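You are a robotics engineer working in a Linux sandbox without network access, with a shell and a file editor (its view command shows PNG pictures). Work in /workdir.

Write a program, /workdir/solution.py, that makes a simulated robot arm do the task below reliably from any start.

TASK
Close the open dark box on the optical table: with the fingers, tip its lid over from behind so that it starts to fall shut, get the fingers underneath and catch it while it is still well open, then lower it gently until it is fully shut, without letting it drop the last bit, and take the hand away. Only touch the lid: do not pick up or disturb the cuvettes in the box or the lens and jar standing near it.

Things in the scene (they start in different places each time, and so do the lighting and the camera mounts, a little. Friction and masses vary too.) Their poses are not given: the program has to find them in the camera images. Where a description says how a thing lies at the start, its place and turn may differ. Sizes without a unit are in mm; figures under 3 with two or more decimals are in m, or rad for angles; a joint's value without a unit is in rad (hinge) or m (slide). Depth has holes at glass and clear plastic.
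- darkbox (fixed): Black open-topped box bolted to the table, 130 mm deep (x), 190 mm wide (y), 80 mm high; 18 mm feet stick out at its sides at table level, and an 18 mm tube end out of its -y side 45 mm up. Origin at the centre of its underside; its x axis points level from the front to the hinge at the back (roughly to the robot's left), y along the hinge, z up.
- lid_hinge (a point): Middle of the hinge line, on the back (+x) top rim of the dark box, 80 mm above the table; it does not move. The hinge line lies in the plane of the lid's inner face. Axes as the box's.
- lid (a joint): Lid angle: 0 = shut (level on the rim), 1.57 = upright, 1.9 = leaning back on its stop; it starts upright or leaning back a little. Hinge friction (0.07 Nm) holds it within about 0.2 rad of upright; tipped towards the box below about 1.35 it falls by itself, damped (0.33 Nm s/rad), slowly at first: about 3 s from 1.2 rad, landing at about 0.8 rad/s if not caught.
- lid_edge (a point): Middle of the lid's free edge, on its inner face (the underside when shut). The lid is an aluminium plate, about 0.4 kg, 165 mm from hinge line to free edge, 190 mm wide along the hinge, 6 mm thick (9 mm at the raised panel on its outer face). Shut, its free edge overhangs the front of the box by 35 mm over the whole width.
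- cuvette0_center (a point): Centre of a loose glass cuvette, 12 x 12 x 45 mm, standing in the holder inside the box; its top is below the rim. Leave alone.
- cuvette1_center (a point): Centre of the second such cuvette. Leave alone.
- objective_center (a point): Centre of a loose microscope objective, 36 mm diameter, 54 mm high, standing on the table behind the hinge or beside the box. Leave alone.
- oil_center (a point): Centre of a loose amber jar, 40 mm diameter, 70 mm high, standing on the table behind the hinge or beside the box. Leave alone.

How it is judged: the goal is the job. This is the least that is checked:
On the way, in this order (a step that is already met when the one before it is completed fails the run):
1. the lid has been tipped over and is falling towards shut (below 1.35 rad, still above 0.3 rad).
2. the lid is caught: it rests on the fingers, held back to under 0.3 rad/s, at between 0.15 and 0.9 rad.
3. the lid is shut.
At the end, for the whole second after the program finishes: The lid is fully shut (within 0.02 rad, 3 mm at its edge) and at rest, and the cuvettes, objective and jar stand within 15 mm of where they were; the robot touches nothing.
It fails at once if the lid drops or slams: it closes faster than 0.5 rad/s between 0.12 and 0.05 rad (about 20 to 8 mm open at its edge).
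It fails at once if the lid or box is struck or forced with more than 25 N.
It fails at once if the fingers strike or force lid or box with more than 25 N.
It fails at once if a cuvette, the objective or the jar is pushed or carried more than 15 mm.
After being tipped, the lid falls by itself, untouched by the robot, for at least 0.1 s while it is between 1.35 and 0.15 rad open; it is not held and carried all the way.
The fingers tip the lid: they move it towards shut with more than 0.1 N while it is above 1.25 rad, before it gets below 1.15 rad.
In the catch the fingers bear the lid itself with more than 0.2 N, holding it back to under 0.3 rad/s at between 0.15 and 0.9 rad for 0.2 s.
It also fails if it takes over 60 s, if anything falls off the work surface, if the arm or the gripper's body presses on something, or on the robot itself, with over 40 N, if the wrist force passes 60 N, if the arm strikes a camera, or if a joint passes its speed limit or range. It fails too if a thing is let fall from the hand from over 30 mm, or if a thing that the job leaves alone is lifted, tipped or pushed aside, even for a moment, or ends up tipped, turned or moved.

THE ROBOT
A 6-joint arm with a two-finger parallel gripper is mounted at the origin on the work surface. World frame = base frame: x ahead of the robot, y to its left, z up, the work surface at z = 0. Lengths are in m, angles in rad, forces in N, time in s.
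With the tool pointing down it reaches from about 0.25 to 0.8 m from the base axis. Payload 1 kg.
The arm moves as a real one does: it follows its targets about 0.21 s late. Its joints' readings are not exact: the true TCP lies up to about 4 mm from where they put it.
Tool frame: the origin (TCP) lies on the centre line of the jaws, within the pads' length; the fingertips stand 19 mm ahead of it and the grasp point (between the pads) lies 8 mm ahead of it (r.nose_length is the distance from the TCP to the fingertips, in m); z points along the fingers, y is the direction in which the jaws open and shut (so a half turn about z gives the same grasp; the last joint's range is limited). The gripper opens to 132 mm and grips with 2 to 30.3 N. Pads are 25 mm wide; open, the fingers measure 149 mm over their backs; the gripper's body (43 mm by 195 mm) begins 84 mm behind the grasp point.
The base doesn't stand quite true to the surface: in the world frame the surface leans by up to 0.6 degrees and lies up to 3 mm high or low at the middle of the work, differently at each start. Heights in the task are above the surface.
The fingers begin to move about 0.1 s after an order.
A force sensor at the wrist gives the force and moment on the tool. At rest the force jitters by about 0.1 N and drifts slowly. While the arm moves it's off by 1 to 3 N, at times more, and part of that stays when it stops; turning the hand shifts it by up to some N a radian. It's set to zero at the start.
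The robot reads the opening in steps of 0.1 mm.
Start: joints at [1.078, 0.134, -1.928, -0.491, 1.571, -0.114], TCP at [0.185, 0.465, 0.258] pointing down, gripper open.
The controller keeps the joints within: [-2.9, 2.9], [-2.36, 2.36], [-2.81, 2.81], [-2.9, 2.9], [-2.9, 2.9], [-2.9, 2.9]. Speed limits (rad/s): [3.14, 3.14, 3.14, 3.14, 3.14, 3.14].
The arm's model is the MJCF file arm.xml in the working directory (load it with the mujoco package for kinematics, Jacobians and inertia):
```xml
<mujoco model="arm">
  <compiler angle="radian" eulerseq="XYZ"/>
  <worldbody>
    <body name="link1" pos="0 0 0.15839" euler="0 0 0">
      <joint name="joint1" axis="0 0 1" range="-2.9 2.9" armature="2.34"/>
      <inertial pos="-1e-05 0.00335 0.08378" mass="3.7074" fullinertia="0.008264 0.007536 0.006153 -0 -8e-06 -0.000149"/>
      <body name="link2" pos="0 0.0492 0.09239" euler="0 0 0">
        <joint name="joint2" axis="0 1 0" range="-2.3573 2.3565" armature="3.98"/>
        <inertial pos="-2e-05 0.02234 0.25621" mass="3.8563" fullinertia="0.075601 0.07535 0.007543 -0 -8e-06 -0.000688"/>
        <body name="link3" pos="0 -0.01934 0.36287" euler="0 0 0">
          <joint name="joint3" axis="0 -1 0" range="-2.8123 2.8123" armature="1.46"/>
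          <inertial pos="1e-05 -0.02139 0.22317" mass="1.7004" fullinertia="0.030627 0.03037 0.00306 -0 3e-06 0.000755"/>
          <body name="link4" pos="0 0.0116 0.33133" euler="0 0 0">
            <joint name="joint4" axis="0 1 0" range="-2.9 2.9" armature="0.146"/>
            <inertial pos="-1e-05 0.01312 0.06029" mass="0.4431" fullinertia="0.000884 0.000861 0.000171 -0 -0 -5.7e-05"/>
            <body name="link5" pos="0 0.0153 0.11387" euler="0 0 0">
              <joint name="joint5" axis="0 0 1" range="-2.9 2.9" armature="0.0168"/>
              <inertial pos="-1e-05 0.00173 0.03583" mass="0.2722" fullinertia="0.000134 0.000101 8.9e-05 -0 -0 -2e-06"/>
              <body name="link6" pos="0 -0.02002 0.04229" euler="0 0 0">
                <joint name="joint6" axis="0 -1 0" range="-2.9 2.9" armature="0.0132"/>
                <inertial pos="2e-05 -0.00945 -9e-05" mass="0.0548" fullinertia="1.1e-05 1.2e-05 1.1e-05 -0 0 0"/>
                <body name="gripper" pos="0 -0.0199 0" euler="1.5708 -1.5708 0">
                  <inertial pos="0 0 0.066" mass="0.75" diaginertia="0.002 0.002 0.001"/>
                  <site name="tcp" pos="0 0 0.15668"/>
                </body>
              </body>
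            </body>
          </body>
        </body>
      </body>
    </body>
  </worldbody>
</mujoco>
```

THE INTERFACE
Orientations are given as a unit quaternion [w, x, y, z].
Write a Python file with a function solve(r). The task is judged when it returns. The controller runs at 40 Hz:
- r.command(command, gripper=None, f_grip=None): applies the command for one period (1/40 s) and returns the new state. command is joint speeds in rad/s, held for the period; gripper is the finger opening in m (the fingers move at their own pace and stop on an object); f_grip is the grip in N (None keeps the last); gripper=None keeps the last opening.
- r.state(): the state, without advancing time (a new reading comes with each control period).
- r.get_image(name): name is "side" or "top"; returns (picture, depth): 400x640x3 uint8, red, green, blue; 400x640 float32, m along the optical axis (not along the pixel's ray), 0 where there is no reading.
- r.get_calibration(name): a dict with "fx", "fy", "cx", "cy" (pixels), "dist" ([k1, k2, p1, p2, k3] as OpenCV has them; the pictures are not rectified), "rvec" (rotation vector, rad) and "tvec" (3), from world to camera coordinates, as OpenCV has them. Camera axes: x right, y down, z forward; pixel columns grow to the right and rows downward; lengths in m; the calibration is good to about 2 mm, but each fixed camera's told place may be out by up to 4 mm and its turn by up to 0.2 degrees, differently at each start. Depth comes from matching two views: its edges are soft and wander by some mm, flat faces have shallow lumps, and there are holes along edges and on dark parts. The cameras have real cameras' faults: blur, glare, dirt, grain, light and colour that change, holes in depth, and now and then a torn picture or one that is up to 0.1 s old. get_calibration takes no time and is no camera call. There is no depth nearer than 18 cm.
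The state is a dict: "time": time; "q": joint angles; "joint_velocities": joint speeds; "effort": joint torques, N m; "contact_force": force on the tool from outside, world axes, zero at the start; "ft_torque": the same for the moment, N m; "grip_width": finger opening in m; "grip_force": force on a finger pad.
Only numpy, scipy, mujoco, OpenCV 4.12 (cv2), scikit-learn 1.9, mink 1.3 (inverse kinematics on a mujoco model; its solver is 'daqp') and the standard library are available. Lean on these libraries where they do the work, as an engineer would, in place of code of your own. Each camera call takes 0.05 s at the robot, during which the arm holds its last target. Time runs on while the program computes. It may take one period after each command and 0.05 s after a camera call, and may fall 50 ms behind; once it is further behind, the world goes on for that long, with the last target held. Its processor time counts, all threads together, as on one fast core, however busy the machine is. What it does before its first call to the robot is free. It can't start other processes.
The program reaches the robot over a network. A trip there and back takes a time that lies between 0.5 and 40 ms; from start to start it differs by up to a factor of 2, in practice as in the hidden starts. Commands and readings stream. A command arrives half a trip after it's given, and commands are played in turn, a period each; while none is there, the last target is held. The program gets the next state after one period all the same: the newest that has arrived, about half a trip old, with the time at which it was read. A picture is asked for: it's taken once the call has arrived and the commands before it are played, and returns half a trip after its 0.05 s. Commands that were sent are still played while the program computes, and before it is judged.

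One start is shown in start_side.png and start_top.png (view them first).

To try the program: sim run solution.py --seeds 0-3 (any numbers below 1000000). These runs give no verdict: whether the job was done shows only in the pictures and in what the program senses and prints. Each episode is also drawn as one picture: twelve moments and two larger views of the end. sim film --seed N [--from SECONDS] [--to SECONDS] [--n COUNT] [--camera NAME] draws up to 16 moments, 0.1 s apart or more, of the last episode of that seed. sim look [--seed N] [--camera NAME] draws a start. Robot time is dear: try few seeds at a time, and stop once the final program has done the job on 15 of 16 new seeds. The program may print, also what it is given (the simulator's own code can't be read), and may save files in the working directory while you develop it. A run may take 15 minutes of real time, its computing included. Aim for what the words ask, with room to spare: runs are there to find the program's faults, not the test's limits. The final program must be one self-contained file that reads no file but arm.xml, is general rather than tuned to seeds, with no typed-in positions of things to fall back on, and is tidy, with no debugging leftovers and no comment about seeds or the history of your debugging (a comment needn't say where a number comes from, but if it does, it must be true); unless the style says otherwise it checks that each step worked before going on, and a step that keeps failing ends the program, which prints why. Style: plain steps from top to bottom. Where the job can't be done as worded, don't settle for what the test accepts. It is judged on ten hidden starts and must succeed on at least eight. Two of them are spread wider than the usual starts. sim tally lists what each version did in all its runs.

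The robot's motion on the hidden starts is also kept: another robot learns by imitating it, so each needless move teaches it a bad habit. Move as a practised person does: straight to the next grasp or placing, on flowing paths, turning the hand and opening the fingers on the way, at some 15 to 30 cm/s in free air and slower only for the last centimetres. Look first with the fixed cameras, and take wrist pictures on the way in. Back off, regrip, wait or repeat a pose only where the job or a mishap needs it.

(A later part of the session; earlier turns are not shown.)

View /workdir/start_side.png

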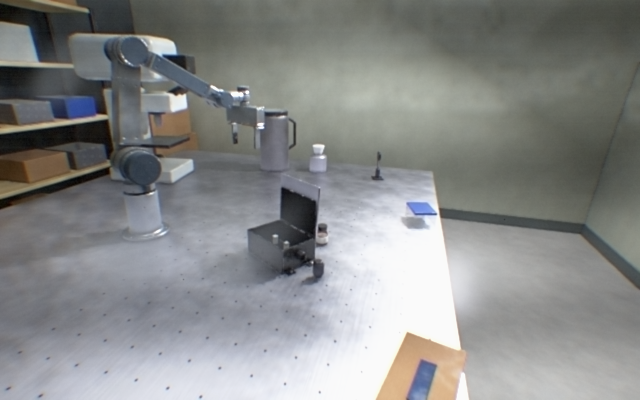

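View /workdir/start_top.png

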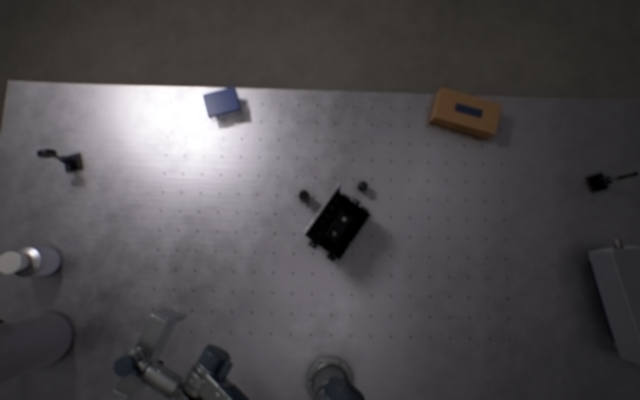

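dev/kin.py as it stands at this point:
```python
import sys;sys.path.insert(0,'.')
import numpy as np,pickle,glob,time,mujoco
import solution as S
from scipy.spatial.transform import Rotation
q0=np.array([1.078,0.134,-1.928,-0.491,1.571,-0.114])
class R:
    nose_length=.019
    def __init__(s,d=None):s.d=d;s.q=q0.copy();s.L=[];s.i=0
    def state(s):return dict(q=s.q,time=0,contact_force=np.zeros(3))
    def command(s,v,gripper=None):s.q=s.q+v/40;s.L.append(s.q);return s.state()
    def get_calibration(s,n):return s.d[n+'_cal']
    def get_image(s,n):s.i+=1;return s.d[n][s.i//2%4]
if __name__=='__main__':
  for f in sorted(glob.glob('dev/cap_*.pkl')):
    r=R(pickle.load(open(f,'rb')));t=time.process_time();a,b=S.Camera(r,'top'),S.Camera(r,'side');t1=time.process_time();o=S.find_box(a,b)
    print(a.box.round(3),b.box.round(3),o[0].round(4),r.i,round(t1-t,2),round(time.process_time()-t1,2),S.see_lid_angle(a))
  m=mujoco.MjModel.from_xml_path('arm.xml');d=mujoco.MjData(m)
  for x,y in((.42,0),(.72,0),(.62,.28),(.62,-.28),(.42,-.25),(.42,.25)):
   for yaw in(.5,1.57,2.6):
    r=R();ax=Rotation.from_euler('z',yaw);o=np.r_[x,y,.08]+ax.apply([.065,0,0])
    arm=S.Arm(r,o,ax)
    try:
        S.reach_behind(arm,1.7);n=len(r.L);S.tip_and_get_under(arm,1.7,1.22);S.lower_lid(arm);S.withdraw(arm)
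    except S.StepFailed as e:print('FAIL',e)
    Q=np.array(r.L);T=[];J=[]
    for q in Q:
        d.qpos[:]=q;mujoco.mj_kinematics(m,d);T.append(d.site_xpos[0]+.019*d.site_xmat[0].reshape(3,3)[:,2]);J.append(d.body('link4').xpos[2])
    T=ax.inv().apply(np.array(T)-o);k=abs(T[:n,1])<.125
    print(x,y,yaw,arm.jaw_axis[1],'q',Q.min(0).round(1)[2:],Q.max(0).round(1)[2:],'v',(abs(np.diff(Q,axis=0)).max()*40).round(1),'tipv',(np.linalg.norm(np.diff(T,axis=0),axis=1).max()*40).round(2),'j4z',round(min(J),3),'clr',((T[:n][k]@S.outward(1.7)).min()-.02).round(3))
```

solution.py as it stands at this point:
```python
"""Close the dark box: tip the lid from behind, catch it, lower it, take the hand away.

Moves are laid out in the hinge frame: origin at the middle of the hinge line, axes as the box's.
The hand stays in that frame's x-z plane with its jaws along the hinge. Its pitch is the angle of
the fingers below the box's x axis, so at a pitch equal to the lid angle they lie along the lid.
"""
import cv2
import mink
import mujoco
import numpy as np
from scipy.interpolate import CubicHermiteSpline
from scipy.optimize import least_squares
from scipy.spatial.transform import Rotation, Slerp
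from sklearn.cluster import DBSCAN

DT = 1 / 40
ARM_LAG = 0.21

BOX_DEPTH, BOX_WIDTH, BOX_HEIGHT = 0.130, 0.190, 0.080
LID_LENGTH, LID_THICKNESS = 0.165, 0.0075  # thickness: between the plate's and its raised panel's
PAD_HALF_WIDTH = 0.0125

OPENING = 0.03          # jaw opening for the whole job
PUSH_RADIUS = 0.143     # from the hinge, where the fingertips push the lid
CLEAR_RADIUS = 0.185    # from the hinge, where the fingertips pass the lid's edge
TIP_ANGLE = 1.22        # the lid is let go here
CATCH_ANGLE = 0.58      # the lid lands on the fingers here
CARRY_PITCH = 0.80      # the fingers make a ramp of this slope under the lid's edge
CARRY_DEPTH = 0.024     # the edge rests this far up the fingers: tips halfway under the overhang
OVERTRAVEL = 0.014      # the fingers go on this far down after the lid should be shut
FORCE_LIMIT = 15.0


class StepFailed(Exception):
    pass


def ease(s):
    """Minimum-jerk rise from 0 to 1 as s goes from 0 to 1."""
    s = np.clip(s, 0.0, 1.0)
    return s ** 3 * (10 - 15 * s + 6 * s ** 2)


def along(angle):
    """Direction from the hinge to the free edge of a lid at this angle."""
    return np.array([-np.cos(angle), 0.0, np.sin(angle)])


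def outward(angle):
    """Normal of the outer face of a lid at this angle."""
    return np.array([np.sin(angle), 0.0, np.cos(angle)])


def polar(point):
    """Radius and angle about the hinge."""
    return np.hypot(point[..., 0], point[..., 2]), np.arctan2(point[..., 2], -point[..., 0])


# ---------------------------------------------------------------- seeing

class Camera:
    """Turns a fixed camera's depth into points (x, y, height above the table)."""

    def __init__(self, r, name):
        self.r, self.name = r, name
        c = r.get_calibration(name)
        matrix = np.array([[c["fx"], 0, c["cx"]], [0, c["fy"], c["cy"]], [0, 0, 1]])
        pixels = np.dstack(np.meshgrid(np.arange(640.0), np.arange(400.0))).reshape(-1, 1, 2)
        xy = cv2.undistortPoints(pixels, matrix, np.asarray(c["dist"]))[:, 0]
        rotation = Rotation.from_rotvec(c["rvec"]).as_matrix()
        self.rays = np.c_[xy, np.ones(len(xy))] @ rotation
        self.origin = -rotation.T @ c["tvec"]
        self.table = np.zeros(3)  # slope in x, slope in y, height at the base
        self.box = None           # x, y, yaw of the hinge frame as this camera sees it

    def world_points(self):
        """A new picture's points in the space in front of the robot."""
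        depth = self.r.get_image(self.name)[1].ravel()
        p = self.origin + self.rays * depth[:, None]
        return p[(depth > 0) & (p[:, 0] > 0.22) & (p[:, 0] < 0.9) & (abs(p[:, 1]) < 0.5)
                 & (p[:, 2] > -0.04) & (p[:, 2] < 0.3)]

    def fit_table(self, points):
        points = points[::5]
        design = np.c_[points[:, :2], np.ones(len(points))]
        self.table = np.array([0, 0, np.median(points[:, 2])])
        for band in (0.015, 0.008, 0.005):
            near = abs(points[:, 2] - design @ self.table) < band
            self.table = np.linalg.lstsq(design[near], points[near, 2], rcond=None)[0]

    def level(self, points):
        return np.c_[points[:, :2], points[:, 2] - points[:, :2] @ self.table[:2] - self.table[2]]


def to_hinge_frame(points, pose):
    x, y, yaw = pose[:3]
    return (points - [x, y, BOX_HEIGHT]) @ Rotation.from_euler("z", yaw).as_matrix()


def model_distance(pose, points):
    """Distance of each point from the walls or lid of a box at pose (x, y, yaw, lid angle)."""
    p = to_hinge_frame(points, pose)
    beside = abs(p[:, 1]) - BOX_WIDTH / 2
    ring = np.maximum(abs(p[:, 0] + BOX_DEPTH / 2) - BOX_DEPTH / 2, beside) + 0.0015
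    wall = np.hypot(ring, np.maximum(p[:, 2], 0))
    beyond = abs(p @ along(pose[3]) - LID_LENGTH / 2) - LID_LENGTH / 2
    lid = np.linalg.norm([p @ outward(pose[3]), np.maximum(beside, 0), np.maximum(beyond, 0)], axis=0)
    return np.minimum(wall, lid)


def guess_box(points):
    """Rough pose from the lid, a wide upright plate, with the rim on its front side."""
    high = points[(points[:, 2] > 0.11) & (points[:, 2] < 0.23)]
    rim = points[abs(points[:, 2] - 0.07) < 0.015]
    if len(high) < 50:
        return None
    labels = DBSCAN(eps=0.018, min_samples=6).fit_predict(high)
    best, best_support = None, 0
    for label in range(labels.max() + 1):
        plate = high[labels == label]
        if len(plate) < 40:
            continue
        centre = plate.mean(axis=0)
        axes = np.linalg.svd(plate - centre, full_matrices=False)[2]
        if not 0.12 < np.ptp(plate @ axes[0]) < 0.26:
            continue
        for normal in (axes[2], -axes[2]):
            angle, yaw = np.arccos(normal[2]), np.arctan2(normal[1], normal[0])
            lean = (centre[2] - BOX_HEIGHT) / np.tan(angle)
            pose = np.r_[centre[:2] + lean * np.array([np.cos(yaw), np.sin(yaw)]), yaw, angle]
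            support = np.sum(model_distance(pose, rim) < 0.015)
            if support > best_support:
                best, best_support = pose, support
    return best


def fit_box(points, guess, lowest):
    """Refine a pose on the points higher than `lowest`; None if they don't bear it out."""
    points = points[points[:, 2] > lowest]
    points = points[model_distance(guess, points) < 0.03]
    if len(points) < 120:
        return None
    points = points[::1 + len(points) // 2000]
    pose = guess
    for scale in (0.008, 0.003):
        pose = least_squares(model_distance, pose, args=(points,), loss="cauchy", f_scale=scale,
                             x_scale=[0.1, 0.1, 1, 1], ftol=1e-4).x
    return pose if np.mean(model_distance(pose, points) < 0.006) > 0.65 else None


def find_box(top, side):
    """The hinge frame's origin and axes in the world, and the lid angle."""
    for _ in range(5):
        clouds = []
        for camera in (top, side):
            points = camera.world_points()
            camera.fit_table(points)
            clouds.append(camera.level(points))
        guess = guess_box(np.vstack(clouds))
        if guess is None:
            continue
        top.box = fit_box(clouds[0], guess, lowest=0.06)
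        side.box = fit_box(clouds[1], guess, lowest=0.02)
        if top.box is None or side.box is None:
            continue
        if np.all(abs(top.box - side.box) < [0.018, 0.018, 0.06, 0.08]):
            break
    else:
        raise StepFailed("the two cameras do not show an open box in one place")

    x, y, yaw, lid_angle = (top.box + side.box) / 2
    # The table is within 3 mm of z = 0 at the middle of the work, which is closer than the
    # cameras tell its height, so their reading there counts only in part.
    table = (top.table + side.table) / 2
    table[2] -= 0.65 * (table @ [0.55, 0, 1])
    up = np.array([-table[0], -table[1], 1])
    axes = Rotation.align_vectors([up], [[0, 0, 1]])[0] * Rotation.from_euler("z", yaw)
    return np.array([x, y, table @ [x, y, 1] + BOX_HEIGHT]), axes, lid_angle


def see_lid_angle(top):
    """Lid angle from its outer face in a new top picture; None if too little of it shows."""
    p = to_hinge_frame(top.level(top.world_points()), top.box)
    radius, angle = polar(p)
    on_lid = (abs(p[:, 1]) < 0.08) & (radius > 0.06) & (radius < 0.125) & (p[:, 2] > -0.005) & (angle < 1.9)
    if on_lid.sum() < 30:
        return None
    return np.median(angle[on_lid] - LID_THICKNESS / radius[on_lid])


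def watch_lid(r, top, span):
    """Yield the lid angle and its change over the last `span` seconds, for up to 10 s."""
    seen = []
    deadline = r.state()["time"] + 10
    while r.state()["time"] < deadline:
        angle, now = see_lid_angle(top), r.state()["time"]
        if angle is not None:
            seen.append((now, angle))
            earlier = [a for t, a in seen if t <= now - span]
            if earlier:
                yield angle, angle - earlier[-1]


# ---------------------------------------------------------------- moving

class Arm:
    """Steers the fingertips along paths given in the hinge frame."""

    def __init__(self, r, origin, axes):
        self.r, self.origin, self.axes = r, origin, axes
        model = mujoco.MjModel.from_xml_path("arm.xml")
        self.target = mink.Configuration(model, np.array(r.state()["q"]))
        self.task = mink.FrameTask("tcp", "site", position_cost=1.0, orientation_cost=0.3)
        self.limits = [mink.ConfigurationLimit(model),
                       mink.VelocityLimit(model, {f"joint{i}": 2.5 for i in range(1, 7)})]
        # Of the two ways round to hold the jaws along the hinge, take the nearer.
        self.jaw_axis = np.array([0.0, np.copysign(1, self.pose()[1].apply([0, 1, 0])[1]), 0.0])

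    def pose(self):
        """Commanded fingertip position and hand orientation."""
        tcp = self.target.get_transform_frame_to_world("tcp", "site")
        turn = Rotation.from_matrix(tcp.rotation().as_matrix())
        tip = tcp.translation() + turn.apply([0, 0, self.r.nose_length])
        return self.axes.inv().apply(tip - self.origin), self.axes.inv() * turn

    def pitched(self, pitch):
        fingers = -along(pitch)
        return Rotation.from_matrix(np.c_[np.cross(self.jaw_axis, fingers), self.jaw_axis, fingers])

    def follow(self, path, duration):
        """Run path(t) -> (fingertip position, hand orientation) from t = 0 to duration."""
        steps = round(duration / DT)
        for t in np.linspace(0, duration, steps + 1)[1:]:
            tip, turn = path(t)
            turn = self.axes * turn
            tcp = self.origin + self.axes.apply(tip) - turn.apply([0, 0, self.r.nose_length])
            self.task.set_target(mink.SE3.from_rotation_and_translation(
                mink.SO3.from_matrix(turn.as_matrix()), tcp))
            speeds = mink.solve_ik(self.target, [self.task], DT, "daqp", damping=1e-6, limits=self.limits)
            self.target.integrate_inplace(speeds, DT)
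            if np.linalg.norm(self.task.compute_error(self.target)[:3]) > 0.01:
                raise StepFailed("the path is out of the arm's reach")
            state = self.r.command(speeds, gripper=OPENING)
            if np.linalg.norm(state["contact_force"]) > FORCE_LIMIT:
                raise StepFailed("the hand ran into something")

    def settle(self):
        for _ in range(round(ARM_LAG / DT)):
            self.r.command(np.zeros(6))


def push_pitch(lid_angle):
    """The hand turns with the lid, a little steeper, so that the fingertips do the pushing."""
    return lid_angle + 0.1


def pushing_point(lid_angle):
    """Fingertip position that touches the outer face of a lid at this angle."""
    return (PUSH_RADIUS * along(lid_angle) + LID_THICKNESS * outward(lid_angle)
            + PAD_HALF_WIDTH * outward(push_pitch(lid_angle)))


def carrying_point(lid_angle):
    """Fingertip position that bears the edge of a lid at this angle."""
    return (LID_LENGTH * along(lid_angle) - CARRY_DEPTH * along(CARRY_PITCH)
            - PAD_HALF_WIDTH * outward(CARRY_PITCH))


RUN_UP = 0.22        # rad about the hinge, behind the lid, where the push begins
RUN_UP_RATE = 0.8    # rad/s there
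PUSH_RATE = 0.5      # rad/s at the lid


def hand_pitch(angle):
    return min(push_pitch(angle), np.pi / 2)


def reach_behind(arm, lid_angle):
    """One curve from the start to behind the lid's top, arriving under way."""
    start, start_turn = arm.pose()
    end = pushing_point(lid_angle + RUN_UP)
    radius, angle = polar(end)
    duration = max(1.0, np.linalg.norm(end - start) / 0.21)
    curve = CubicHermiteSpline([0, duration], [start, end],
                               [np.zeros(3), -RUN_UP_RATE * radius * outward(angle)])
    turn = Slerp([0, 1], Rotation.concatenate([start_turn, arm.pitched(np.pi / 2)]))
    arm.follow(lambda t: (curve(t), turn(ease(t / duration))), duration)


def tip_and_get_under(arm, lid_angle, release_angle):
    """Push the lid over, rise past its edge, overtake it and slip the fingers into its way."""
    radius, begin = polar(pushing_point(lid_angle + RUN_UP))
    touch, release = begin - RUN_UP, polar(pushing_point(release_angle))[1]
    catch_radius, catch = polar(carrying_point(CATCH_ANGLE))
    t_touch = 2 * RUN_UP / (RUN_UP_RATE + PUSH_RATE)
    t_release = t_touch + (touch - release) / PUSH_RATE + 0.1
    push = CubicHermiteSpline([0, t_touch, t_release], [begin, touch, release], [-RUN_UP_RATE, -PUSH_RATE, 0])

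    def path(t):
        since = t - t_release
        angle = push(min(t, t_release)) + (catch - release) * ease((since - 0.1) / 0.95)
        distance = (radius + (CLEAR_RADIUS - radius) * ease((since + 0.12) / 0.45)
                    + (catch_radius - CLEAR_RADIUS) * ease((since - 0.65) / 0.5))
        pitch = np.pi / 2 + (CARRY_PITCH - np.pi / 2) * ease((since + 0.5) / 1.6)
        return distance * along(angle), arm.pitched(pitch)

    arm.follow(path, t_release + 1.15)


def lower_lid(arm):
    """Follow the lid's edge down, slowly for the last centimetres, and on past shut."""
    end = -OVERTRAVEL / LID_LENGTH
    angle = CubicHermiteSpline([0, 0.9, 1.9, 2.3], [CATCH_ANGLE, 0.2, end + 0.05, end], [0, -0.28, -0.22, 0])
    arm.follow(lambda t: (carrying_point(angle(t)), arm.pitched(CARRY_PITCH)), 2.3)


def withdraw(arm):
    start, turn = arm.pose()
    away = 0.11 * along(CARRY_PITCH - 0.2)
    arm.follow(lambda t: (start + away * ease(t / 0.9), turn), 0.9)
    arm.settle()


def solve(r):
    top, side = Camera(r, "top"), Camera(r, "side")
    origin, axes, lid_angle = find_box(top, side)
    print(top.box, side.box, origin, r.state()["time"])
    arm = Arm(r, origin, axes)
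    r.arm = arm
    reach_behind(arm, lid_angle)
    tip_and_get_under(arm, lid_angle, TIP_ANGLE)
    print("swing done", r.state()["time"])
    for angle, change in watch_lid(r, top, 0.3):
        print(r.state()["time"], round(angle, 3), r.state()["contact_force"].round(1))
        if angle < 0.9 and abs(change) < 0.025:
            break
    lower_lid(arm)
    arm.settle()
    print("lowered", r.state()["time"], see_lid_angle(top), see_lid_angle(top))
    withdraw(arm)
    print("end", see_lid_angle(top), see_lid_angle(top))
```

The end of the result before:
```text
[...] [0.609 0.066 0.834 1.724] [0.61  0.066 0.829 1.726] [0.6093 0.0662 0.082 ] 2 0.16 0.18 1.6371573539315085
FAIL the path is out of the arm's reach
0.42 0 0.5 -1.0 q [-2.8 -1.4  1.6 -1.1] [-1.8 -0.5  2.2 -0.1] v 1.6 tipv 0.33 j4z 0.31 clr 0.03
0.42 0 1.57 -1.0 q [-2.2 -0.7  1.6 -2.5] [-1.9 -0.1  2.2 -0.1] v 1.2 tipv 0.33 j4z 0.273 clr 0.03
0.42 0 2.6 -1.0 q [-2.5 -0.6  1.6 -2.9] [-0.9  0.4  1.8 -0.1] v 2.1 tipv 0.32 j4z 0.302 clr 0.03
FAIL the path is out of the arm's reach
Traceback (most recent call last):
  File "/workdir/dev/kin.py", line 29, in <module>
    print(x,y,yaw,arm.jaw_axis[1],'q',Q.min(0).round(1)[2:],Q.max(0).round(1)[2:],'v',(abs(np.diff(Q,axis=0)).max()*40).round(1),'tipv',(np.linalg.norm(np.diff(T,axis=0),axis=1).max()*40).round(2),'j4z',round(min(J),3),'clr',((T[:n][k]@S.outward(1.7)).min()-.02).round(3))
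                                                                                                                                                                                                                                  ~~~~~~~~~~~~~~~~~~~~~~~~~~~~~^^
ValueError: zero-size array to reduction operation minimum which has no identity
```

```bash
cd /workdir; python - <<'E'
s=open('solution.py').read()
a=s.index('        model = mujoco.MjModel');b=s.index('    def pitched')
s=s[:a]+'''        model = mujoco.MjModel.from_xml_path("arm.xml")
        model.site("tcp").pos[2] += r.nose_length  # steer the fingertips
        model.joint("joint3").range[:] = [-2.7, -0.4]  # elbow neither folded shut nor straight
        self.target = mink.Configuration(model, np.array(r.state()["q"]))
        # At the limits of reach the hand's orientation gives way before its position does.
        self.task = mink.FrameTask("tcp", "site", position_cost=1.0, orientation_cost=0.03)
        self.limits = [mink.ConfigurationLimit(model),
                       mink.VelocityLimit(model, {f"joint{i}": 2.5 for i in range(1, 7)})]
        # Of the two ways round to hold the jaws along the hinge, take the one that needs
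        # less turning, given that the base's swing to the box turns the hand part of the way.
        tip, turn = self.pose()
        start = origin + axes.apply(tip)
        swing = np.arctan2(origin[1], origin[0]) - np.arctan2(start[1], start[0])
        jaws = (Rotation.from_euler("z", 0.6 * swing) * turn).apply([0, 1, 0])
        self.jaw_axis = np.array([0.0, np.copysign(1, jaws[1]), 0.0])

    def pose(self):
        """Commanded fingertip position and hand orientation."""
        hand = self.target.get_transform_frame_to_world("tcp", "site")
        return (self.axes.inv().apply(hand.translation() - self.origin),
                self.axes.inv() * Rotation.from_matrix(hand.rotation().as_matrix()))

'''+s[b:]
a=s.index('            turn = self.axes * turn');b=s.index('            state = self.r.command')
s=s[:a]+'''            self.task.set_target(mink.SE3.from_rotation_and_translation(
                mink.SO3.from_matrix((self.axes * turn).as_matrix()), self.origin + self.axes.apply(tip)))
            speeds = mink.solve_ik(self.target, [self.task], DT, "daqp", damping=1e-7, limits=self.limits)
            self.target.integrate_inplace(speeds, DT)
            error = self.task.compute_error(self.target)
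            if np.linalg.norm(error[:3]) > 0.008 or np.linalg.norm(error[3:]) > 0.35:
                raise StepFailed("the path is out of the arm's reach")
'''+s[b:]
open('solution.py','w').write(s)
s=open('dev/kin.py').read()
s=s.replace("(.42,0),(.72,0),(.62,.28),(.62,-.28),(.42,-.25),(.42,.25)","(.44,0),(.55,0),(.7,0),(.62,.28),(.62,-.28),(.42,-.25),(.42,.25)").replace("for yaw in(.5,1.57,2.6):","for yaw in np.arctan2(y,x)+np.array([.6,1.,1.57,2.1,2.5]):").replace("print('FAIL',e)","print('FAIL',x,y,yaw,len(r.L),r.q.round(2));continue").replace("print(x,y,yaw,","print(x,y,round(yaw,2),").replace("*.pkl')):","*.pkl'))[:0]:")
open('dev/kin.py','w').write(s)
E
python dev/kin.py
cat > dev/wrap.py <<'E'

import pickle as _pk, time as _tm
class _Log:
    def __init__(s,r): s._r=r; s.nose_length=r.nose_length; s.L=[]; s.I=[]
    def state(s): return s._r.state()
    def get_calibration(s,n): return s._r.get_calibration(n)
    def get_image(s,n):
        im=s._r.get_image(n); s.I.append((s._r.state(),n,im)); return im
    def command(s,v,gripper=None,f_grip=None):
        st=s._r.command(v,gripper=gripper); s.L.append((np.array(v),st)); return st
_solve=solve
def solve(r):
    l=_Log(r); q0=r.state()['q']; info={}
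    _fb=find_box
    def fb(top,side):
        o=_fb(top,side); info.update(origin=o[0],axes=o[1].as_matrix(),lid=o[2],top=top.box,side=side.box,ttop=top.table,tside=side.table); return o
    globals()['find_box']=fb
    try: _solve(l)
    finally:
        name='/workdir/dev/log_%d.pkl'%_tm.time_ns(); print(name)
        _pk.dump(dict(L=l.L,I=l.I,q0=q0,cal={n:r.get_calibration(n) for n in('top','side')},**info),open(name,'wb'))
E
```

```text
0.44 0 0.6 -1.0 q [-2.7 -2.1  1.6 -1.9] [-1.8 -0.5  2.3 -0.1] v 2.5 tipv 0.33 j4z 0.185 clr 0.03
0.44 0 1.0 -1.0 q [-2.5 -1.4  1.6 -2.1] [-1.9 -0.5  2.3 -0.1] v 1.4 tipv 0.33 j4z 0.219 clr 0.03
0.44 0 1.57 -1.0 q [-2.1 -0.7  1.6 -2.5] [-1.8 -0.2  2.2 -0.1] v 1.1 tipv 0.33 j4z 0.271 clr 0.03
0.44 0 2.1 -1.0 q [-2.3 -0.6  1.6 -2.8] [-1.3  0.2  2.  -0.1] v 1.6 tipv 0.33 j4z 0.293 clr 0.03
0.44 0 2.5 1.0 q [-2.5 -0.6  1.6 -0.1] [-0.9  0.5  1.8  0.8] v 1.5 tipv 0.33 j4z 0.3 clr 0.03
0.55 0 0.6 -1.0 q [-2.6 -2.2  1.6 -1.3] [-1.4 -0.4  2.3 -0.1] v 1.5 tipv 0.33 j4z 0.134 clr 0.03
0.55 0 1.0 -1.0 q [-2.2 -1.4  1.6 -1.8] [-1.5 -0.5  2.3 -0.1] v 1.0 tipv 0.33 j4z 0.195 clr 0.03
0.55 0 1.57 -1.0 q [-2.  -0.6  1.6 -2.4] [-1.5 -0.1  2.2 -0.1] v 1.0 tipv 0.33 j4z 0.261 clr 0.03
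0.55 0 2.1 -1.0 q [-2.1 -0.7  1.6 -2.7] [-0.6  0.5  2.  -0.1] v 1.4 tipv 0.33 j4z 0.29 clr 0.03
0.55 0 2.5 1.0 q [-2.3 -0.7  1.6 -0.1] [-0.4  0.6  1.8  0.7] v 2.2 tipv 0.33 j4z 0.299 clr 0.03
0.7 0 0.6 -1.0 q [-2.2 -1.9  1.6 -1. ] [-0.4  0.   2.3 -0.1] v 1.7 tipv 0.33 j4z 0.12 clr 0.03
0.7 0 1.0 -1.0 q [-1.9 -1.2  1.6 -1.6] [-0.7 -0.1  2.3 -0.1] v 1.0 tipv 0.33 j4z 0.175 clr 0.03
0.7 0 1.57 -1.0 q [-1.9 -0.6  1.6 -2.2] [-0.8  0.1  2.3 -0.1] v 0.9 tipv 0.33 j4z 0.251 clr 0.03
0.7 0 2.1 1.0 q [-2.  -0.6  1.6 -0.1] [-0.4  0.5  2.1  1.2] v 2.5 tipv 0.33 j4z 0.279 clr 0.03
FAIL 0.7 0 2.5 190 [-0.22  1.09 -0.4   0.35  1.9   0.43]
0.62 0.28 1.02 -1.0 q [-2.2 -1.9  1.6 -1. ] [-0.6 -0.1  2.3 -0.1] v 1.7 tipv 0.33 j4z 0.121 clr 0.017
0.62 0.28 1.42 -1.0 q [-1.9 -1.2  1.6 -1.6] [-0.9 -0.2  2.3 -0.1] v 0.9 tipv 0.33 j4z 0.177 clr 0.03
0.62 0.28 1.99 -1.0 q [-1.9 -0.5  1.6 -2.3] [-0.9  0.1  2.3 -0.1] v 1.2 tipv 0.33 j4z 0.252 clr 0.03
0.62 0.28 2.52 1.0 q [-1.9 -0.6  1.6 -0.1] [-0.4  0.6  2.1  1.2] v 2.5 tipv 0.33 j4z 0.284 clr 0.03
0.62 0.28 2.92 1.0 q [-2.  -0.6  1.6 -0.1] [-0.4  0.6  1.9  0.7] v 2.5 tipv 0.33 j4z 0.288 clr 0.03
0.62 -0.28 0.18 -1.0 q [-2.2 -1.9  1.6 -1. ] [-0.6 -0.1  2.3 -0.1] v 1.7 tipv 0.33 j4z 0.121 clr 0.03
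0.62 -0.28 0.58 -1.0 q [-2.1 -1.2  1.6 -1.6] [-0.9 -0.2  2.3 -0.1] v 0.9 tipv 0.33 j4z 0.177 clr 0.03
0.62 -0.28 1.15 -1.0 q [-2.1 -0.6  1.6 -2.3] [-0.9  0.1  2.3 -0.1] v 0.9 tipv 0.33 j4z 0.252 clr 0.03
0.62 -0.28 1.68 -1.0 q [-2.2 -0.7  1.6 -2.5] [-0.4  0.6  2.1 -0.1] v 2.5 tipv 0.33 j4z 0.284 clr 0.03
0.62 -0.28 2.08 1.0 q [-2.3 -0.7  1.6 -0.1] [-0.4  0.6  1.9  0.7] v 2.5 tipv 0.33 j4z 0.288 clr 0.03
FAIL 0.42 -0.25 0.0630892572599544 365 [-1.34  0.77 -2.7  -2.04  2.38 -1.35]
0.42 -0.25 0.46 -1.0 q [-2.4 -1.4  1.6 -2. ] [-1.7 -0.5  2.3 -0.1] v 1.2 tipv 0.33 j4z 0.207 clr 0.03
0.42 -0.25 1.03 -1.0 q [-2.3 -0.7  1.6 -2.4] [-1.7 -0.1  2.2 -0.1] v 1.0 tipv 0.33 j4z 0.267 clr 0.03
0.42 -0.25 1.56 -1.0 q [-2.4 -0.7  1.6 -2.7] [-1.   0.3  2.  -0.1] v 1.3 tipv 0.33 j4z 0.291 clr 0.03
0.42 -0.25 1.96 1.0 q [-2.5 -0.6  1.6 -0.1] [-0.5  0.7  1.8  0.8] v 1.6 tipv 0.33 j4z 0.3 clr 0.03
FAIL 0.42 0.25 1.1369107427400456 272 [-0.26  0.77 -2.7  -2.04  2.38 -1.35]
0.42 0.25 1.54 -1.0 q [-2.4 -1.4  1.6 -2. ] [-1.7 -0.5  2.3 -0.1] v 1.2 tipv 0.33 j4z 0.207 clr 0.03
0.42 0.25 2.11 -1.0 q [-2.  -0.6  1.6 -2.4] [-1.7 -0.1  2.2 -0.1] v 2.3 tipv 0.33 j4z 0.267 clr 0.03
0.42 0.25 2.64 1.0 q [-2.2 -0.6  1.6 -0.1] [-1.   0.3  2.   1.2] v 2.5 tipv 0.33 j4z 0.291 clr 0.03
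0.42 0.25 3.04 1.0 q [-2.3 -0.6  1.6 -0.1] [-0.5  0.7  1.8  0.7] v 1.6 tipv 0.33 j4z 0.3 clr 0.03
```

```bash
cd /workdir; cat solution.py dev/wrap.py > dev/try.py; sim run dev/try.py --seeds 0-1; ls pics
```

```text
seed 0: stopped at 11.51 s: the program stopped with an error, or used up its computing time (11.51 s)
  peaks (forces smoothed over 0.04 s; joint_speed as a share of its limit): {'wrist_N': 2.41, 'joint_speed': 0.26}
  printed:
    Traceback (most recent call last):
      File "/workdir/dev/try.py", line 368, in solve
        _pk.dump(dict(L=l.L,I=l.I,q0=q0,cal={n:r.get_calibration(n) for n in('top','side')},**info),open(name,'wb'))
        ~~~~~~~~^^^^^^^^^^^^^^^^^^^^^^^^^^^^^^^^^^^^^^^^^^^^^^^^^^^^^^^^^^^^^^^^^^^^^^^^^^^^^^^^^^^^^^^^^^^^^^^^^^^^
    OSError: [Errno 27] File too large
    [0.62459735 0.03160933 1.38680273 1.63963772] [0.62340597 0.03073228 1.37597386 1.63489105] [0.62400166 0.0311708  0.08097707] 0.125
    swing done 5.35
    5.7417 1.107 [-0.2 -0.7  2. ]
    5.8083 1.086 [-0.5 -0.1  1.5]
    5.8667 1.078 [-0.5 -0.4  1.6]
    5.9333 1.066 [-0.3 -0.2  1.6]
    6.0 1.051 [-0.2 -0.2  1.7]
    6.0667 1.036 [-0.6 -0.2  1.7]
    6.1333 1.026 [-0.7 -0.3  1.4]
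    6.2 1.009 [-0.5 -0.2  1.5]
    6.2583 0.982 [-0.6 -0.3  1.4]
    6.325 0.971 [-0.6 -0.4  1.5]
    6.3917 0.955 [-0.5 -0.4  1.4]
    6.4583 0.939 [-0.5 -0.3  1.3]
    6.525 0.922 [-0.6 -0.3  1.3]
    6.5917 0.893 [-0.5 -0.2  1.3]
    6.6583 0.877 [-0.5 -0.1  1.5]
    6.7167 0.845 [-0.6 -0.3  1.4]
    6.7833 0.827 [-0.6 -0.1  1.5]
    6.85 0.809 [-0.4 -0.2  1.5]
    6.9167 0.77 [-0.6 -0.3  1.4]
    6.9833 0.752 [-0.6 -0.2  1.5]
    7.05 0.711 [-0.5 -0.3  1.5]
    7.1083 0.692 [-0.6 -0.1  1.3]
    7.175 0.665 [-0.6 -0.1  1.3]
    7.2417 0.631 [-0.4 -0.1  1.4]
    7.3083 0.593 [-0.4 -0.2  1.3]
    7.375 0.558 [-0.  -1.1  0.6]
    7.4417 0.56 [-0.3 -1.3  0.6]
    7.5 0.565 [-0.1 -1.5  0.7]
    7.5667 0.561 [-0.1 -1.4  0.8]
    7.6333 0.57 [-0.1 -1.4  0.8]
    lowered 10.1333 -3.765626377773279e-05 -0.003920869902339599
    end 0.0020718440820088335 0.0008084559304985944
    /workdir/dev/log_1799215168247920104.pkl
seed 1: ran (10.78 s, 0.12 s of it while the program computed)
  peaks (forces smoothed over 0.04 s; joint_speed as a share of its limit): {'wrist_N': 2.41, 'joint_speed': 0.47}
  printed:
    [0.53424189 0.26744197 2.43054253 1.62321636] [0.53607555 0.26067374 2.42385422 1.61577693] [0.53515872 0.26405785 0.07958532] 0.1833
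    swing done 4.2333
    4.6 0.944 [-1.1  0.1  0.5]
    4.6667 0.921 [-1.5 -0.   0.1]
    4.725 0.896 [-1.5  0.2  0.4]
    4.7833 0.859 [-1.5  0.4  0.2]
    4.8417 0.833 [-1.3  0.4  0.5]
    4.9083 0.793 [-1.6  0.2  0.5]
    4.9667 0.763 [-1.6 -0.1  0.4]
    5.025 0.728 [-1.5  0.1  0.5]
    5.0917 0.686 [-1.6  0.1  0.6]
    5.15 0.65 [-1.5  0.1  0.7]
    5.2083 0.612 [ 0.6 -2.2 -3.2]
    5.275 0.575 [-0.4 -0.4 -0.8]
    5.3333 0.58 [-0.7 -0.2 -0.8]
    5.3917 0.575 [-0.6 -0.3 -0.8]
    5.45 0.579 [-0.6 -0.5 -0.8]
    5.5167 0.576 [-0.5 -0.5 -0.6]
    5.575 0.582 [-0.6 -0.5 -0.7]
    lowered 8.075 -0.00029410239332695876 0.0006786642029073739
    end 0.0024409751494279333 -0.0036600941034300102
    /workdir/dev/log_1799215164639625417.pkl
seed 0 drawn, picture: /workdir/pics/film_10_0.png
seed 1 drawn, picture: /workdir/pics/film_10_1.png
2 run
film_10_0.png
film_10_1.png
```

View /workdir/pics/film_10_1.png

```bash
cd /workdir; ls -la dev/log*; sim film --seed 1 --from 2.2 --to 5.4 --n 16 --camera x; sim film --seed 1 --from 2.2 --to 5.4 --n 16
```

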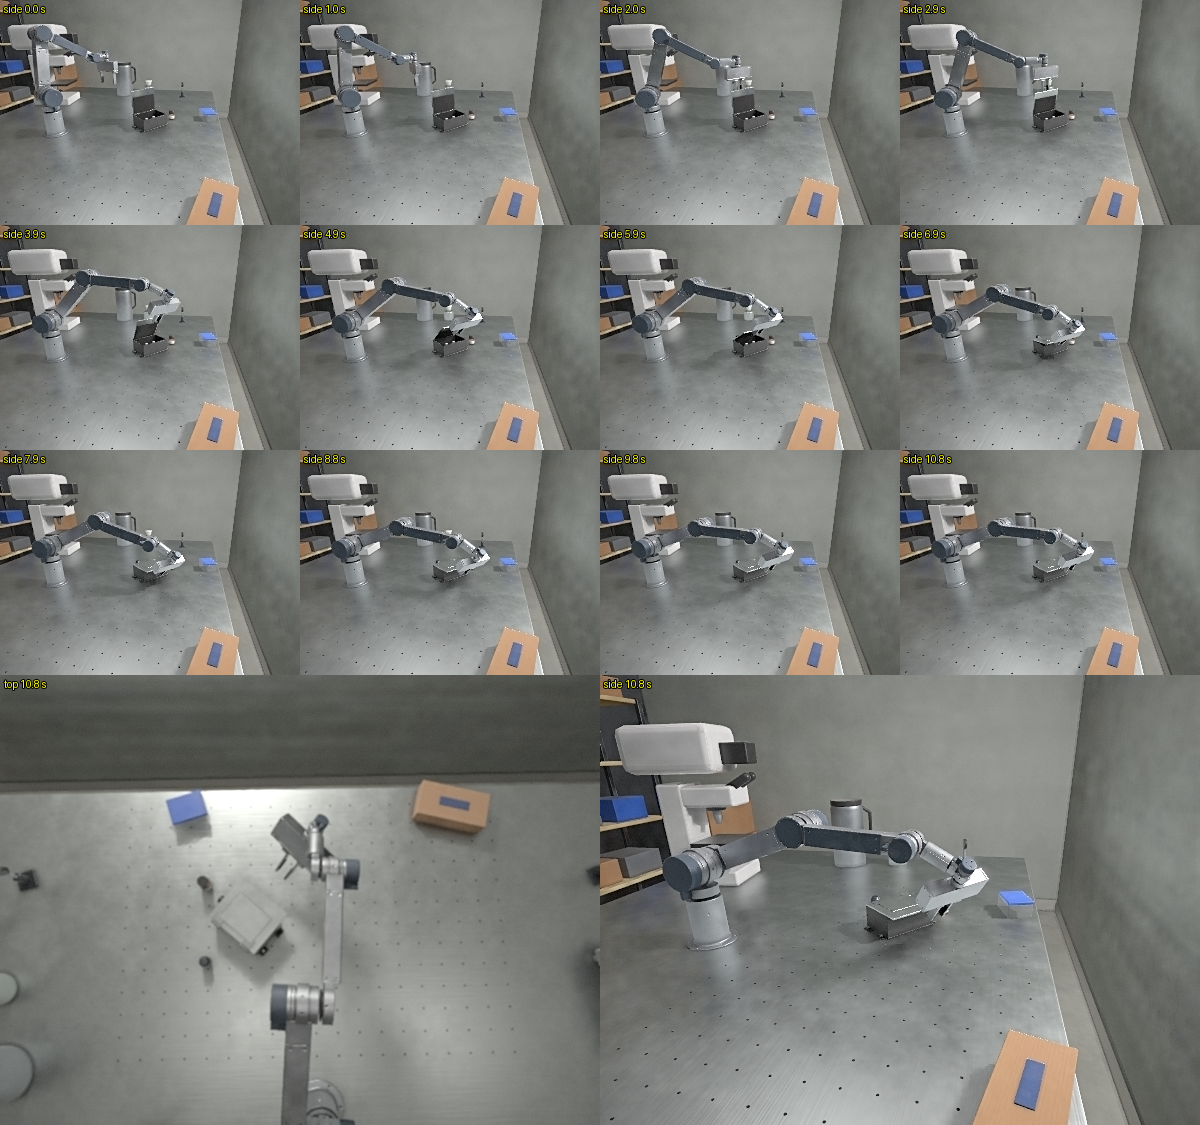

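```text
-rw-r--r-- 1 agent agent 50334840 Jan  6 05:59 dev/log_1799215164639625417.pkl
-rw-r--r-- 1 agent agent 67108864 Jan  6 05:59 dev/log_1799215168247920104.pkl
picture: /workdir/pics/part_0_1.png
refused: cameras: side, top
```

View /workdir/pics/part_0_1.png

```bash
cd /workdir; cat > dev/an.py <<'E'
import sys;sys.path.insert(0,'.')
import numpy as np,pickle,mujoco,cv2
import solution as S
d=pickle.load(open(sys.argv[1],'rb'))
m=mujoco.MjModel.from_xml_path('arm.xml');D=mujoco.MjData(m)
def tip(q):
    D.qpos[:]=q;mujoco.mj_kinematics(m,D);return (D.site_xpos[0]+.019*D.site_xmat[0].reshape(3,3)[:,2]-d['origin'])@d['axes']
q=d['q0'].copy()
for i,(v,st) in enumerate(d['L']):
    q=q+v/40
    if i%4==0:
        a,b=tip(q),tip(st['q']);print('%.2f'%st['time'],'cmd %.4f %.3f'%S.polar(a),'act %.4f %.3f y %.4f'%(*S.polar(b),b[1]),(st['contact_force']@d['axes']).round(1),round(st['grip_width'],3))
E
python dev/an.py dev/log_1799215164639625417.pkl; python -c "
import cv2
a=cv2.imread('start_side.png')[80:160,205:285];b=cv2.imread('pics/film_10_1.png')[800:960,200:360];c=cv2.imread('pics/film_10_1.png')[810:970,850:1010]
cv2.imwrite('dev/z.png',cv2.hconcat([cv2.resize(x,(560,560),interpolation=cv2.INTER_CUBIC) for x in (a,b,c)]))"
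```

View /workdir/dev/z.png

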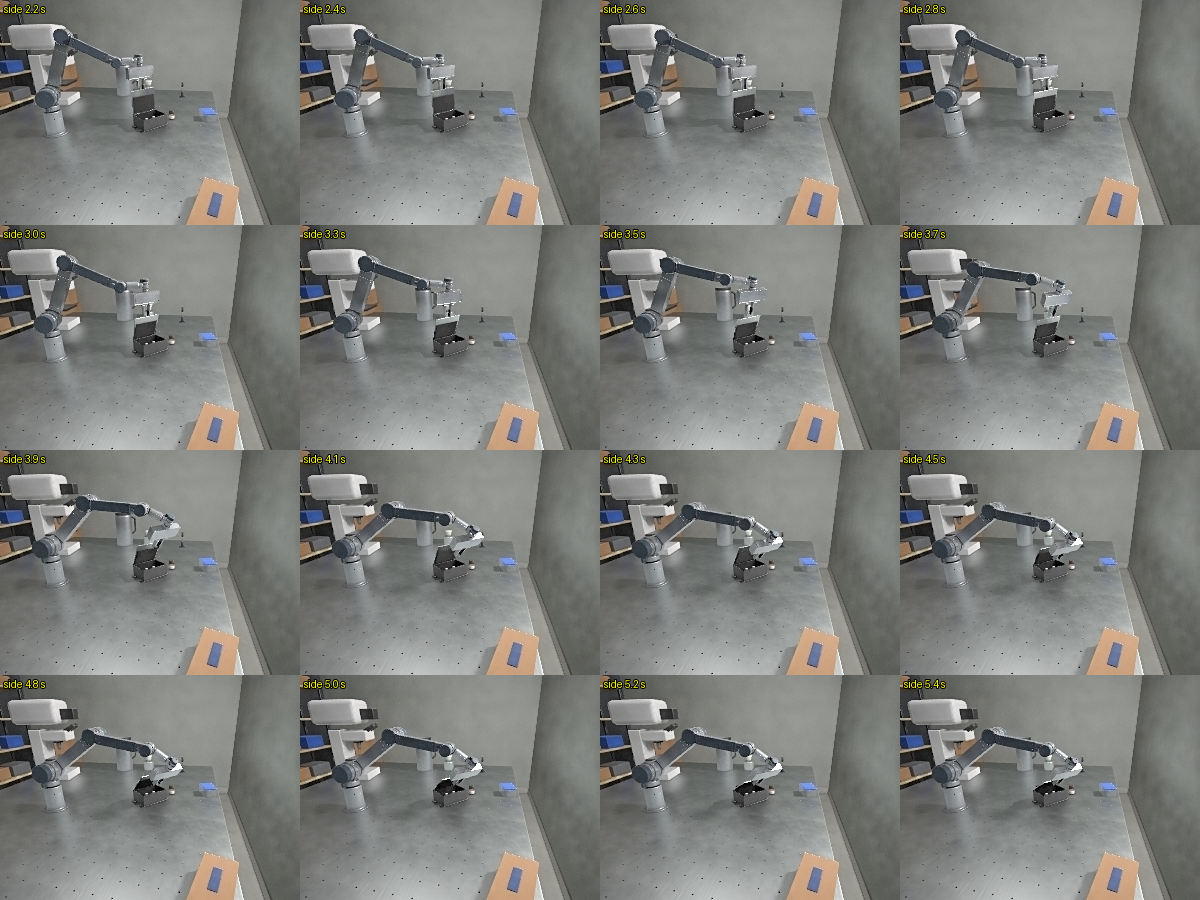

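```text
0.21 cmd 0.4258 2.771 act 0.4260 2.771 y 0.0795 [ 0.1  0.1 -0. ] 0.132
0.31 cmd 0.4216 2.769 act 0.4260 2.771 y 0.0795 [ 0.1 -0.1 -0. ] 0.131
0.41 cmd 0.4121 2.764 act 0.4254 2.770 y 0.0793 [0.6 0.1 0.5] 0.113
0.51 cmd 0.3982 2.756 act 0.4212 2.765 y 0.0769 [ 1.4 -0.6  1.3] 0.09
0.61 cmd 0.3805 2.745 act 0.4120 2.758 y 0.0739 [ 1.  -0.8 -0.5] 0.066
0.71 cmd 0.3596 2.730 act 0.3987 2.747 y 0.0702 [ 0.5 -0.  -1.8] 0.041
0.81 cmd 0.3364 2.711 act 0.3821 2.735 y 0.0652 [0.2 0.5 0.6] 0.031
0.91 cmd 0.3115 2.686 act 0.3622 2.720 y 0.0595 [ 1.9 -0.5 -1.3] 0.03
1.01 cmd 0.2856 2.654 act 0.3394 2.703 y 0.0538 [0.8 1.9 1.2] 0.03
1.11 cmd 0.2596 2.614 act 0.3144 2.684 y 0.0488 [ 2.5  1.5 -1.3] 0.03
1.21 cmd 0.2343 2.564 act 0.2893 2.654 y 0.0420 [ 1.2  0.3 -2.1] 0.03
1.31 cmd 0.2106 2.501 act 0.2640 2.615 y 0.0348 [2.7 1.1 2.4] 0.03
1.41 cmd 0.1893 2.424 act 0.2393 2.566 y 0.0281 [ 0.8 -0.5 -0.4] 0.03
1.51 cmd 0.1713 2.332 act 0.2159 2.506 y 0.0215 [2.3 0.9 0.2] 0.03
1.61 cmd 0.1574 2.229 act 0.1949 2.430 y 0.0151 [ 5.6 -1.  -2. ] 0.03
1.71 cmd 0.1482 2.122 act 0.1769 2.342 y 0.0102 [ 2.5  2.1 -1.2] 0.03
1.81 cmd 0.1437 2.022 act 0.1627 2.244 y 0.0062 [3.8 0.2 1.3] 0.03
1.91 cmd 0.1431 1.940 act 0.1530 2.141 y 0.0034 [ 2.1 -0.3  1.1] 0.03
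2.01 cmd 0.1431 1.869 act 0.1477 2.044 y 0.0013 [ 2.   0.8 -0.5] 0.03
2.11 cmd 0.1431 1.806 act 0.1455 1.958 y 0.0002 [ 3.   0.7 -0.2] 0.03
2.21 cmd 0.1431 1.753 act 0.1446 1.884 y -0.0003 [ 2.4 -0.9 -0.6] 0.03
2.31 cmd 0.1431 1.698 act 0.1441 1.819 y -0.0005 [2.  0.2 0.7] 0.03
2.41 cmd 0.1431 1.640 act 0.1439 1.761 y -0.0006 [2.2 0.8 0.4] 0.03
2.51 cmd 0.1431 1.580 act 0.1434 1.708 y -0.0005 [ 5.  -0.2 -1.1] 0.03
2.61 cmd 0.1431 1.522 act 0.1430 1.651 y -0.0005 [ 4.8  0.5 -0.6] 0.03
2.71 cmd 0.1431 1.469 act 0.1431 1.591 y -0.0006 [ 3.5  1.5 -0.9] 0.03
2.81 cmd 0.1431 1.423 act 0.1435 1.531 y -0.0006 [ 4.2  0.8 -0.2] 0.03
2.91 cmd 0.1431 1.388 act 0.1438 1.478 y -0.0006 [ 3.8  1.3 -0.9] 0.03
3.01 cmd 0.1434 1.366 act 0.1439 1.434 y -0.0006 [ 4.2  1.2 -0.5] 0.03
3.11 cmd 0.1505 1.360 act 0.1441 1.400 y -0.0005 [ 2.2  0.9 -0.7] 0.03
3.21 cmd 0.1666 1.360 act 0.1462 1.378 y -0.0001 [ 1.4  0.3 -2.1] 0.03
3.31 cmd 0.1810 1.345 act 0.1541 1.365 y 0.0000 [ 3.5  0.4 -0.8] 0.03
3.41 cmd 0.1850 1.283 act 0.1667 1.353 y -0.0006 [1.3 0.4 0.7] 0.03
3.51 cmd 0.1850 1.164 act 0.1773 1.322 y -0.0013 [3.8 1.7 1.4] 0.03
3.61 cmd 0.1850 1.004 act 0.1825 1.255 y -0.0014 [ 2.4  0.5 -1.4] 0.03
3.71 cmd 0.1850 0.826 act 0.1844 1.144 y -0.0017 [2.1 0.8 0.4] 0.03
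3.81 cmd 0.1840 0.664 act 0.1851 1.000 y -0.0022 [0.7 0.9 0.8] 0.03
3.91 cmd 0.1759 0.542 act 0.1851 0.842 y -0.0024 [ 3.   2.2 -0.8] 0.03
4.01 cmd 0.1616 0.477 act 0.1822 0.695 y -0.0018 [ 1.9  0.6 -1.5] 0.03
4.11 cmd 0.1495 0.460 act 0.1741 0.581 y -0.0007 [ 0.3  0.2 -0.5] 0.03
4.21 cmd 0.1454 0.460 act 0.1644 0.522 y -0.0002 [ 0.8  0.6 -0.6] 0.03
5.65 cmd 0.1455 0.453 act 0.1461 0.462 y -0.0004 [ 0.3  0.7 -0.9] 0.03
5.75 cmd 0.1459 0.426 act 0.1461 0.462 y -0.0004 [ 0.2  0.6 -0.8] 0.03
5.85 cmd 0.1467 0.383 act 0.1461 0.462 y -0.0005 [ 0.9  1.4 -0.5] 0.03
5.95 cmd 0.1478 0.329 act 0.1458 0.443 y -0.0011 [ 1.1  2.  -0.2] 0.03
6.05 cmd 0.1490 0.268 act 0.1456 0.400 y -0.0020 [-0.3  1.2  1.2] 0.03
6.15 cmd 0.1504 0.205 act 0.1465 0.341 y -0.0020 [ 1.1 -0.2 -0. ] 0.03
6.25 cmd 0.1517 0.145 act 0.1479 0.277 y -0.0013 [ 1.9 -0.2  0.8] 0.03
6.35 cmd 0.1529 0.093 act 0.1496 0.215 y -0.0009 [ 1.7  1.2 -0.9] 0.03
6.45 cmd 0.1539 0.052 act 0.1513 0.157 y -0.0006 [ 0.7  0.2 -1. ] 0.03
6.55 cmd 0.1546 0.023 act 0.1526 0.107 y -0.0004 [ 2.1 -0.3 -0.1] 0.03
6.65 cmd 0.1553 -0.005 act 0.1537 0.067 y -0.0003 [ 0.9  0.9 -0.7] 0.03
6.75 cmd 0.1560 -0.031 act 0.1547 0.034 y -0.0004 [ 1.   0.7 -0.6] 0.03
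6.85 cmd 0.1566 -0.056 act 0.1555 0.005 y -0.0004 [ 1.8  0.4 -1.6] 0.03
6.95 cmd 0.1572 -0.080 act 0.1563 -0.021 y -0.0004 [ 2.1  1.2 -0.6] 0.03
7.05 cmd 0.1578 -0.104 act 0.1572 -0.045 y -0.0006 [ 0.6  0.7 -1.5] 0.03
7.15 cmd 0.1584 -0.127 act 0.1580 -0.067 y -0.0008 [ 2.1  0.7 -0.9] 0.03
7.25 cmd 0.1590 -0.149 act 0.1589 -0.088 y -0.0012 [ 1.3  1.6 -1.3] 0.03
7.35 cmd 0.1596 -0.171 act 0.1597 -0.109 y -0.0014 [ 1.4  2.  -0.6] 0.03
7.45 cmd 0.1602 -0.193 act 0.1599 -0.134 y -0.0012 [1.5 0.6 0.9] 0.03
7.55 cmd 0.1607 -0.215 act 0.1602 -0.158 y -0.0009 [1.3 1.5 0.3] 0.03
7.65 cmd 0.1612 -0.232 act 0.1606 -0.182 y -0.0007 [0.8 1.3 0.4] 0.03
7.75 cmd 0.1615 -0.244 act 0.1611 -0.203 y -0.0005 [0.8 1.5 1.2] 0.03
7.85 cmd 0.1616 -0.249 act 0.1615 -0.221 y -0.0004 [2.  0.7 0.2] 0.03
7.95 cmd 0.1617 -0.250 act 0.1619 -0.232 y -0.0003 [0.8 0.6 0.6] 0.03
8.05 cmd 0.1617 -0.250 act 0.1621 -0.239 y -0.0002 [1.5 0.7 0.3] 0.03
8.28 cmd 0.1620 -0.247 act 0.1623 -0.242 y -0.0003 [1.4 0.8 0.5] 0.03
8.38 cmd 0.1656 -0.223 act 0.1623 -0.244 y -0.0002 [1.3 0.9 1.2] 0.03
8.47 cmd 0.1746 -0.169 act 0.1622 -0.246 y 0.0003 [ 1.8  0.6 -0.6] 0.03
8.57 cmd 0.1889 -0.098 act 0.1664 -0.216 y -0.0001 [ 1.4  0.1 -0.7] 0.03
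8.68 cmd 0.2068 -0.027 act 0.1754 -0.161 y -0.0006 [ 2.   1.4 -1.4] 0.03
8.78 cmd 0.2244 0.029 act 0.1898 -0.097 y -0.0020 [ 0.7  0.4 -0.1] 0.03
8.88 cmd 0.2383 0.066 act 0.2060 -0.038 y -0.0023 [0.9 1.4 0.1] 0.03
8.97 cmd 0.2460 0.085 act 0.2206 0.011 y -0.0011 [1.2 1.9 0.6] 0.03
9.07 cmd 0.2481 0.089 act 0.2320 0.035 y 0.0005 [ 1.2  1.6 -0.4] 0.03
9.18 cmd 0.2481 0.089 act 0.2400 0.055 y 0.0011 [1.2 0.4 0.1] 0.03
9.28 cmd 0.2481 0.089 act 0.2444 0.073 y 0.0007 [2.  0.6 0.2] 0.03
```

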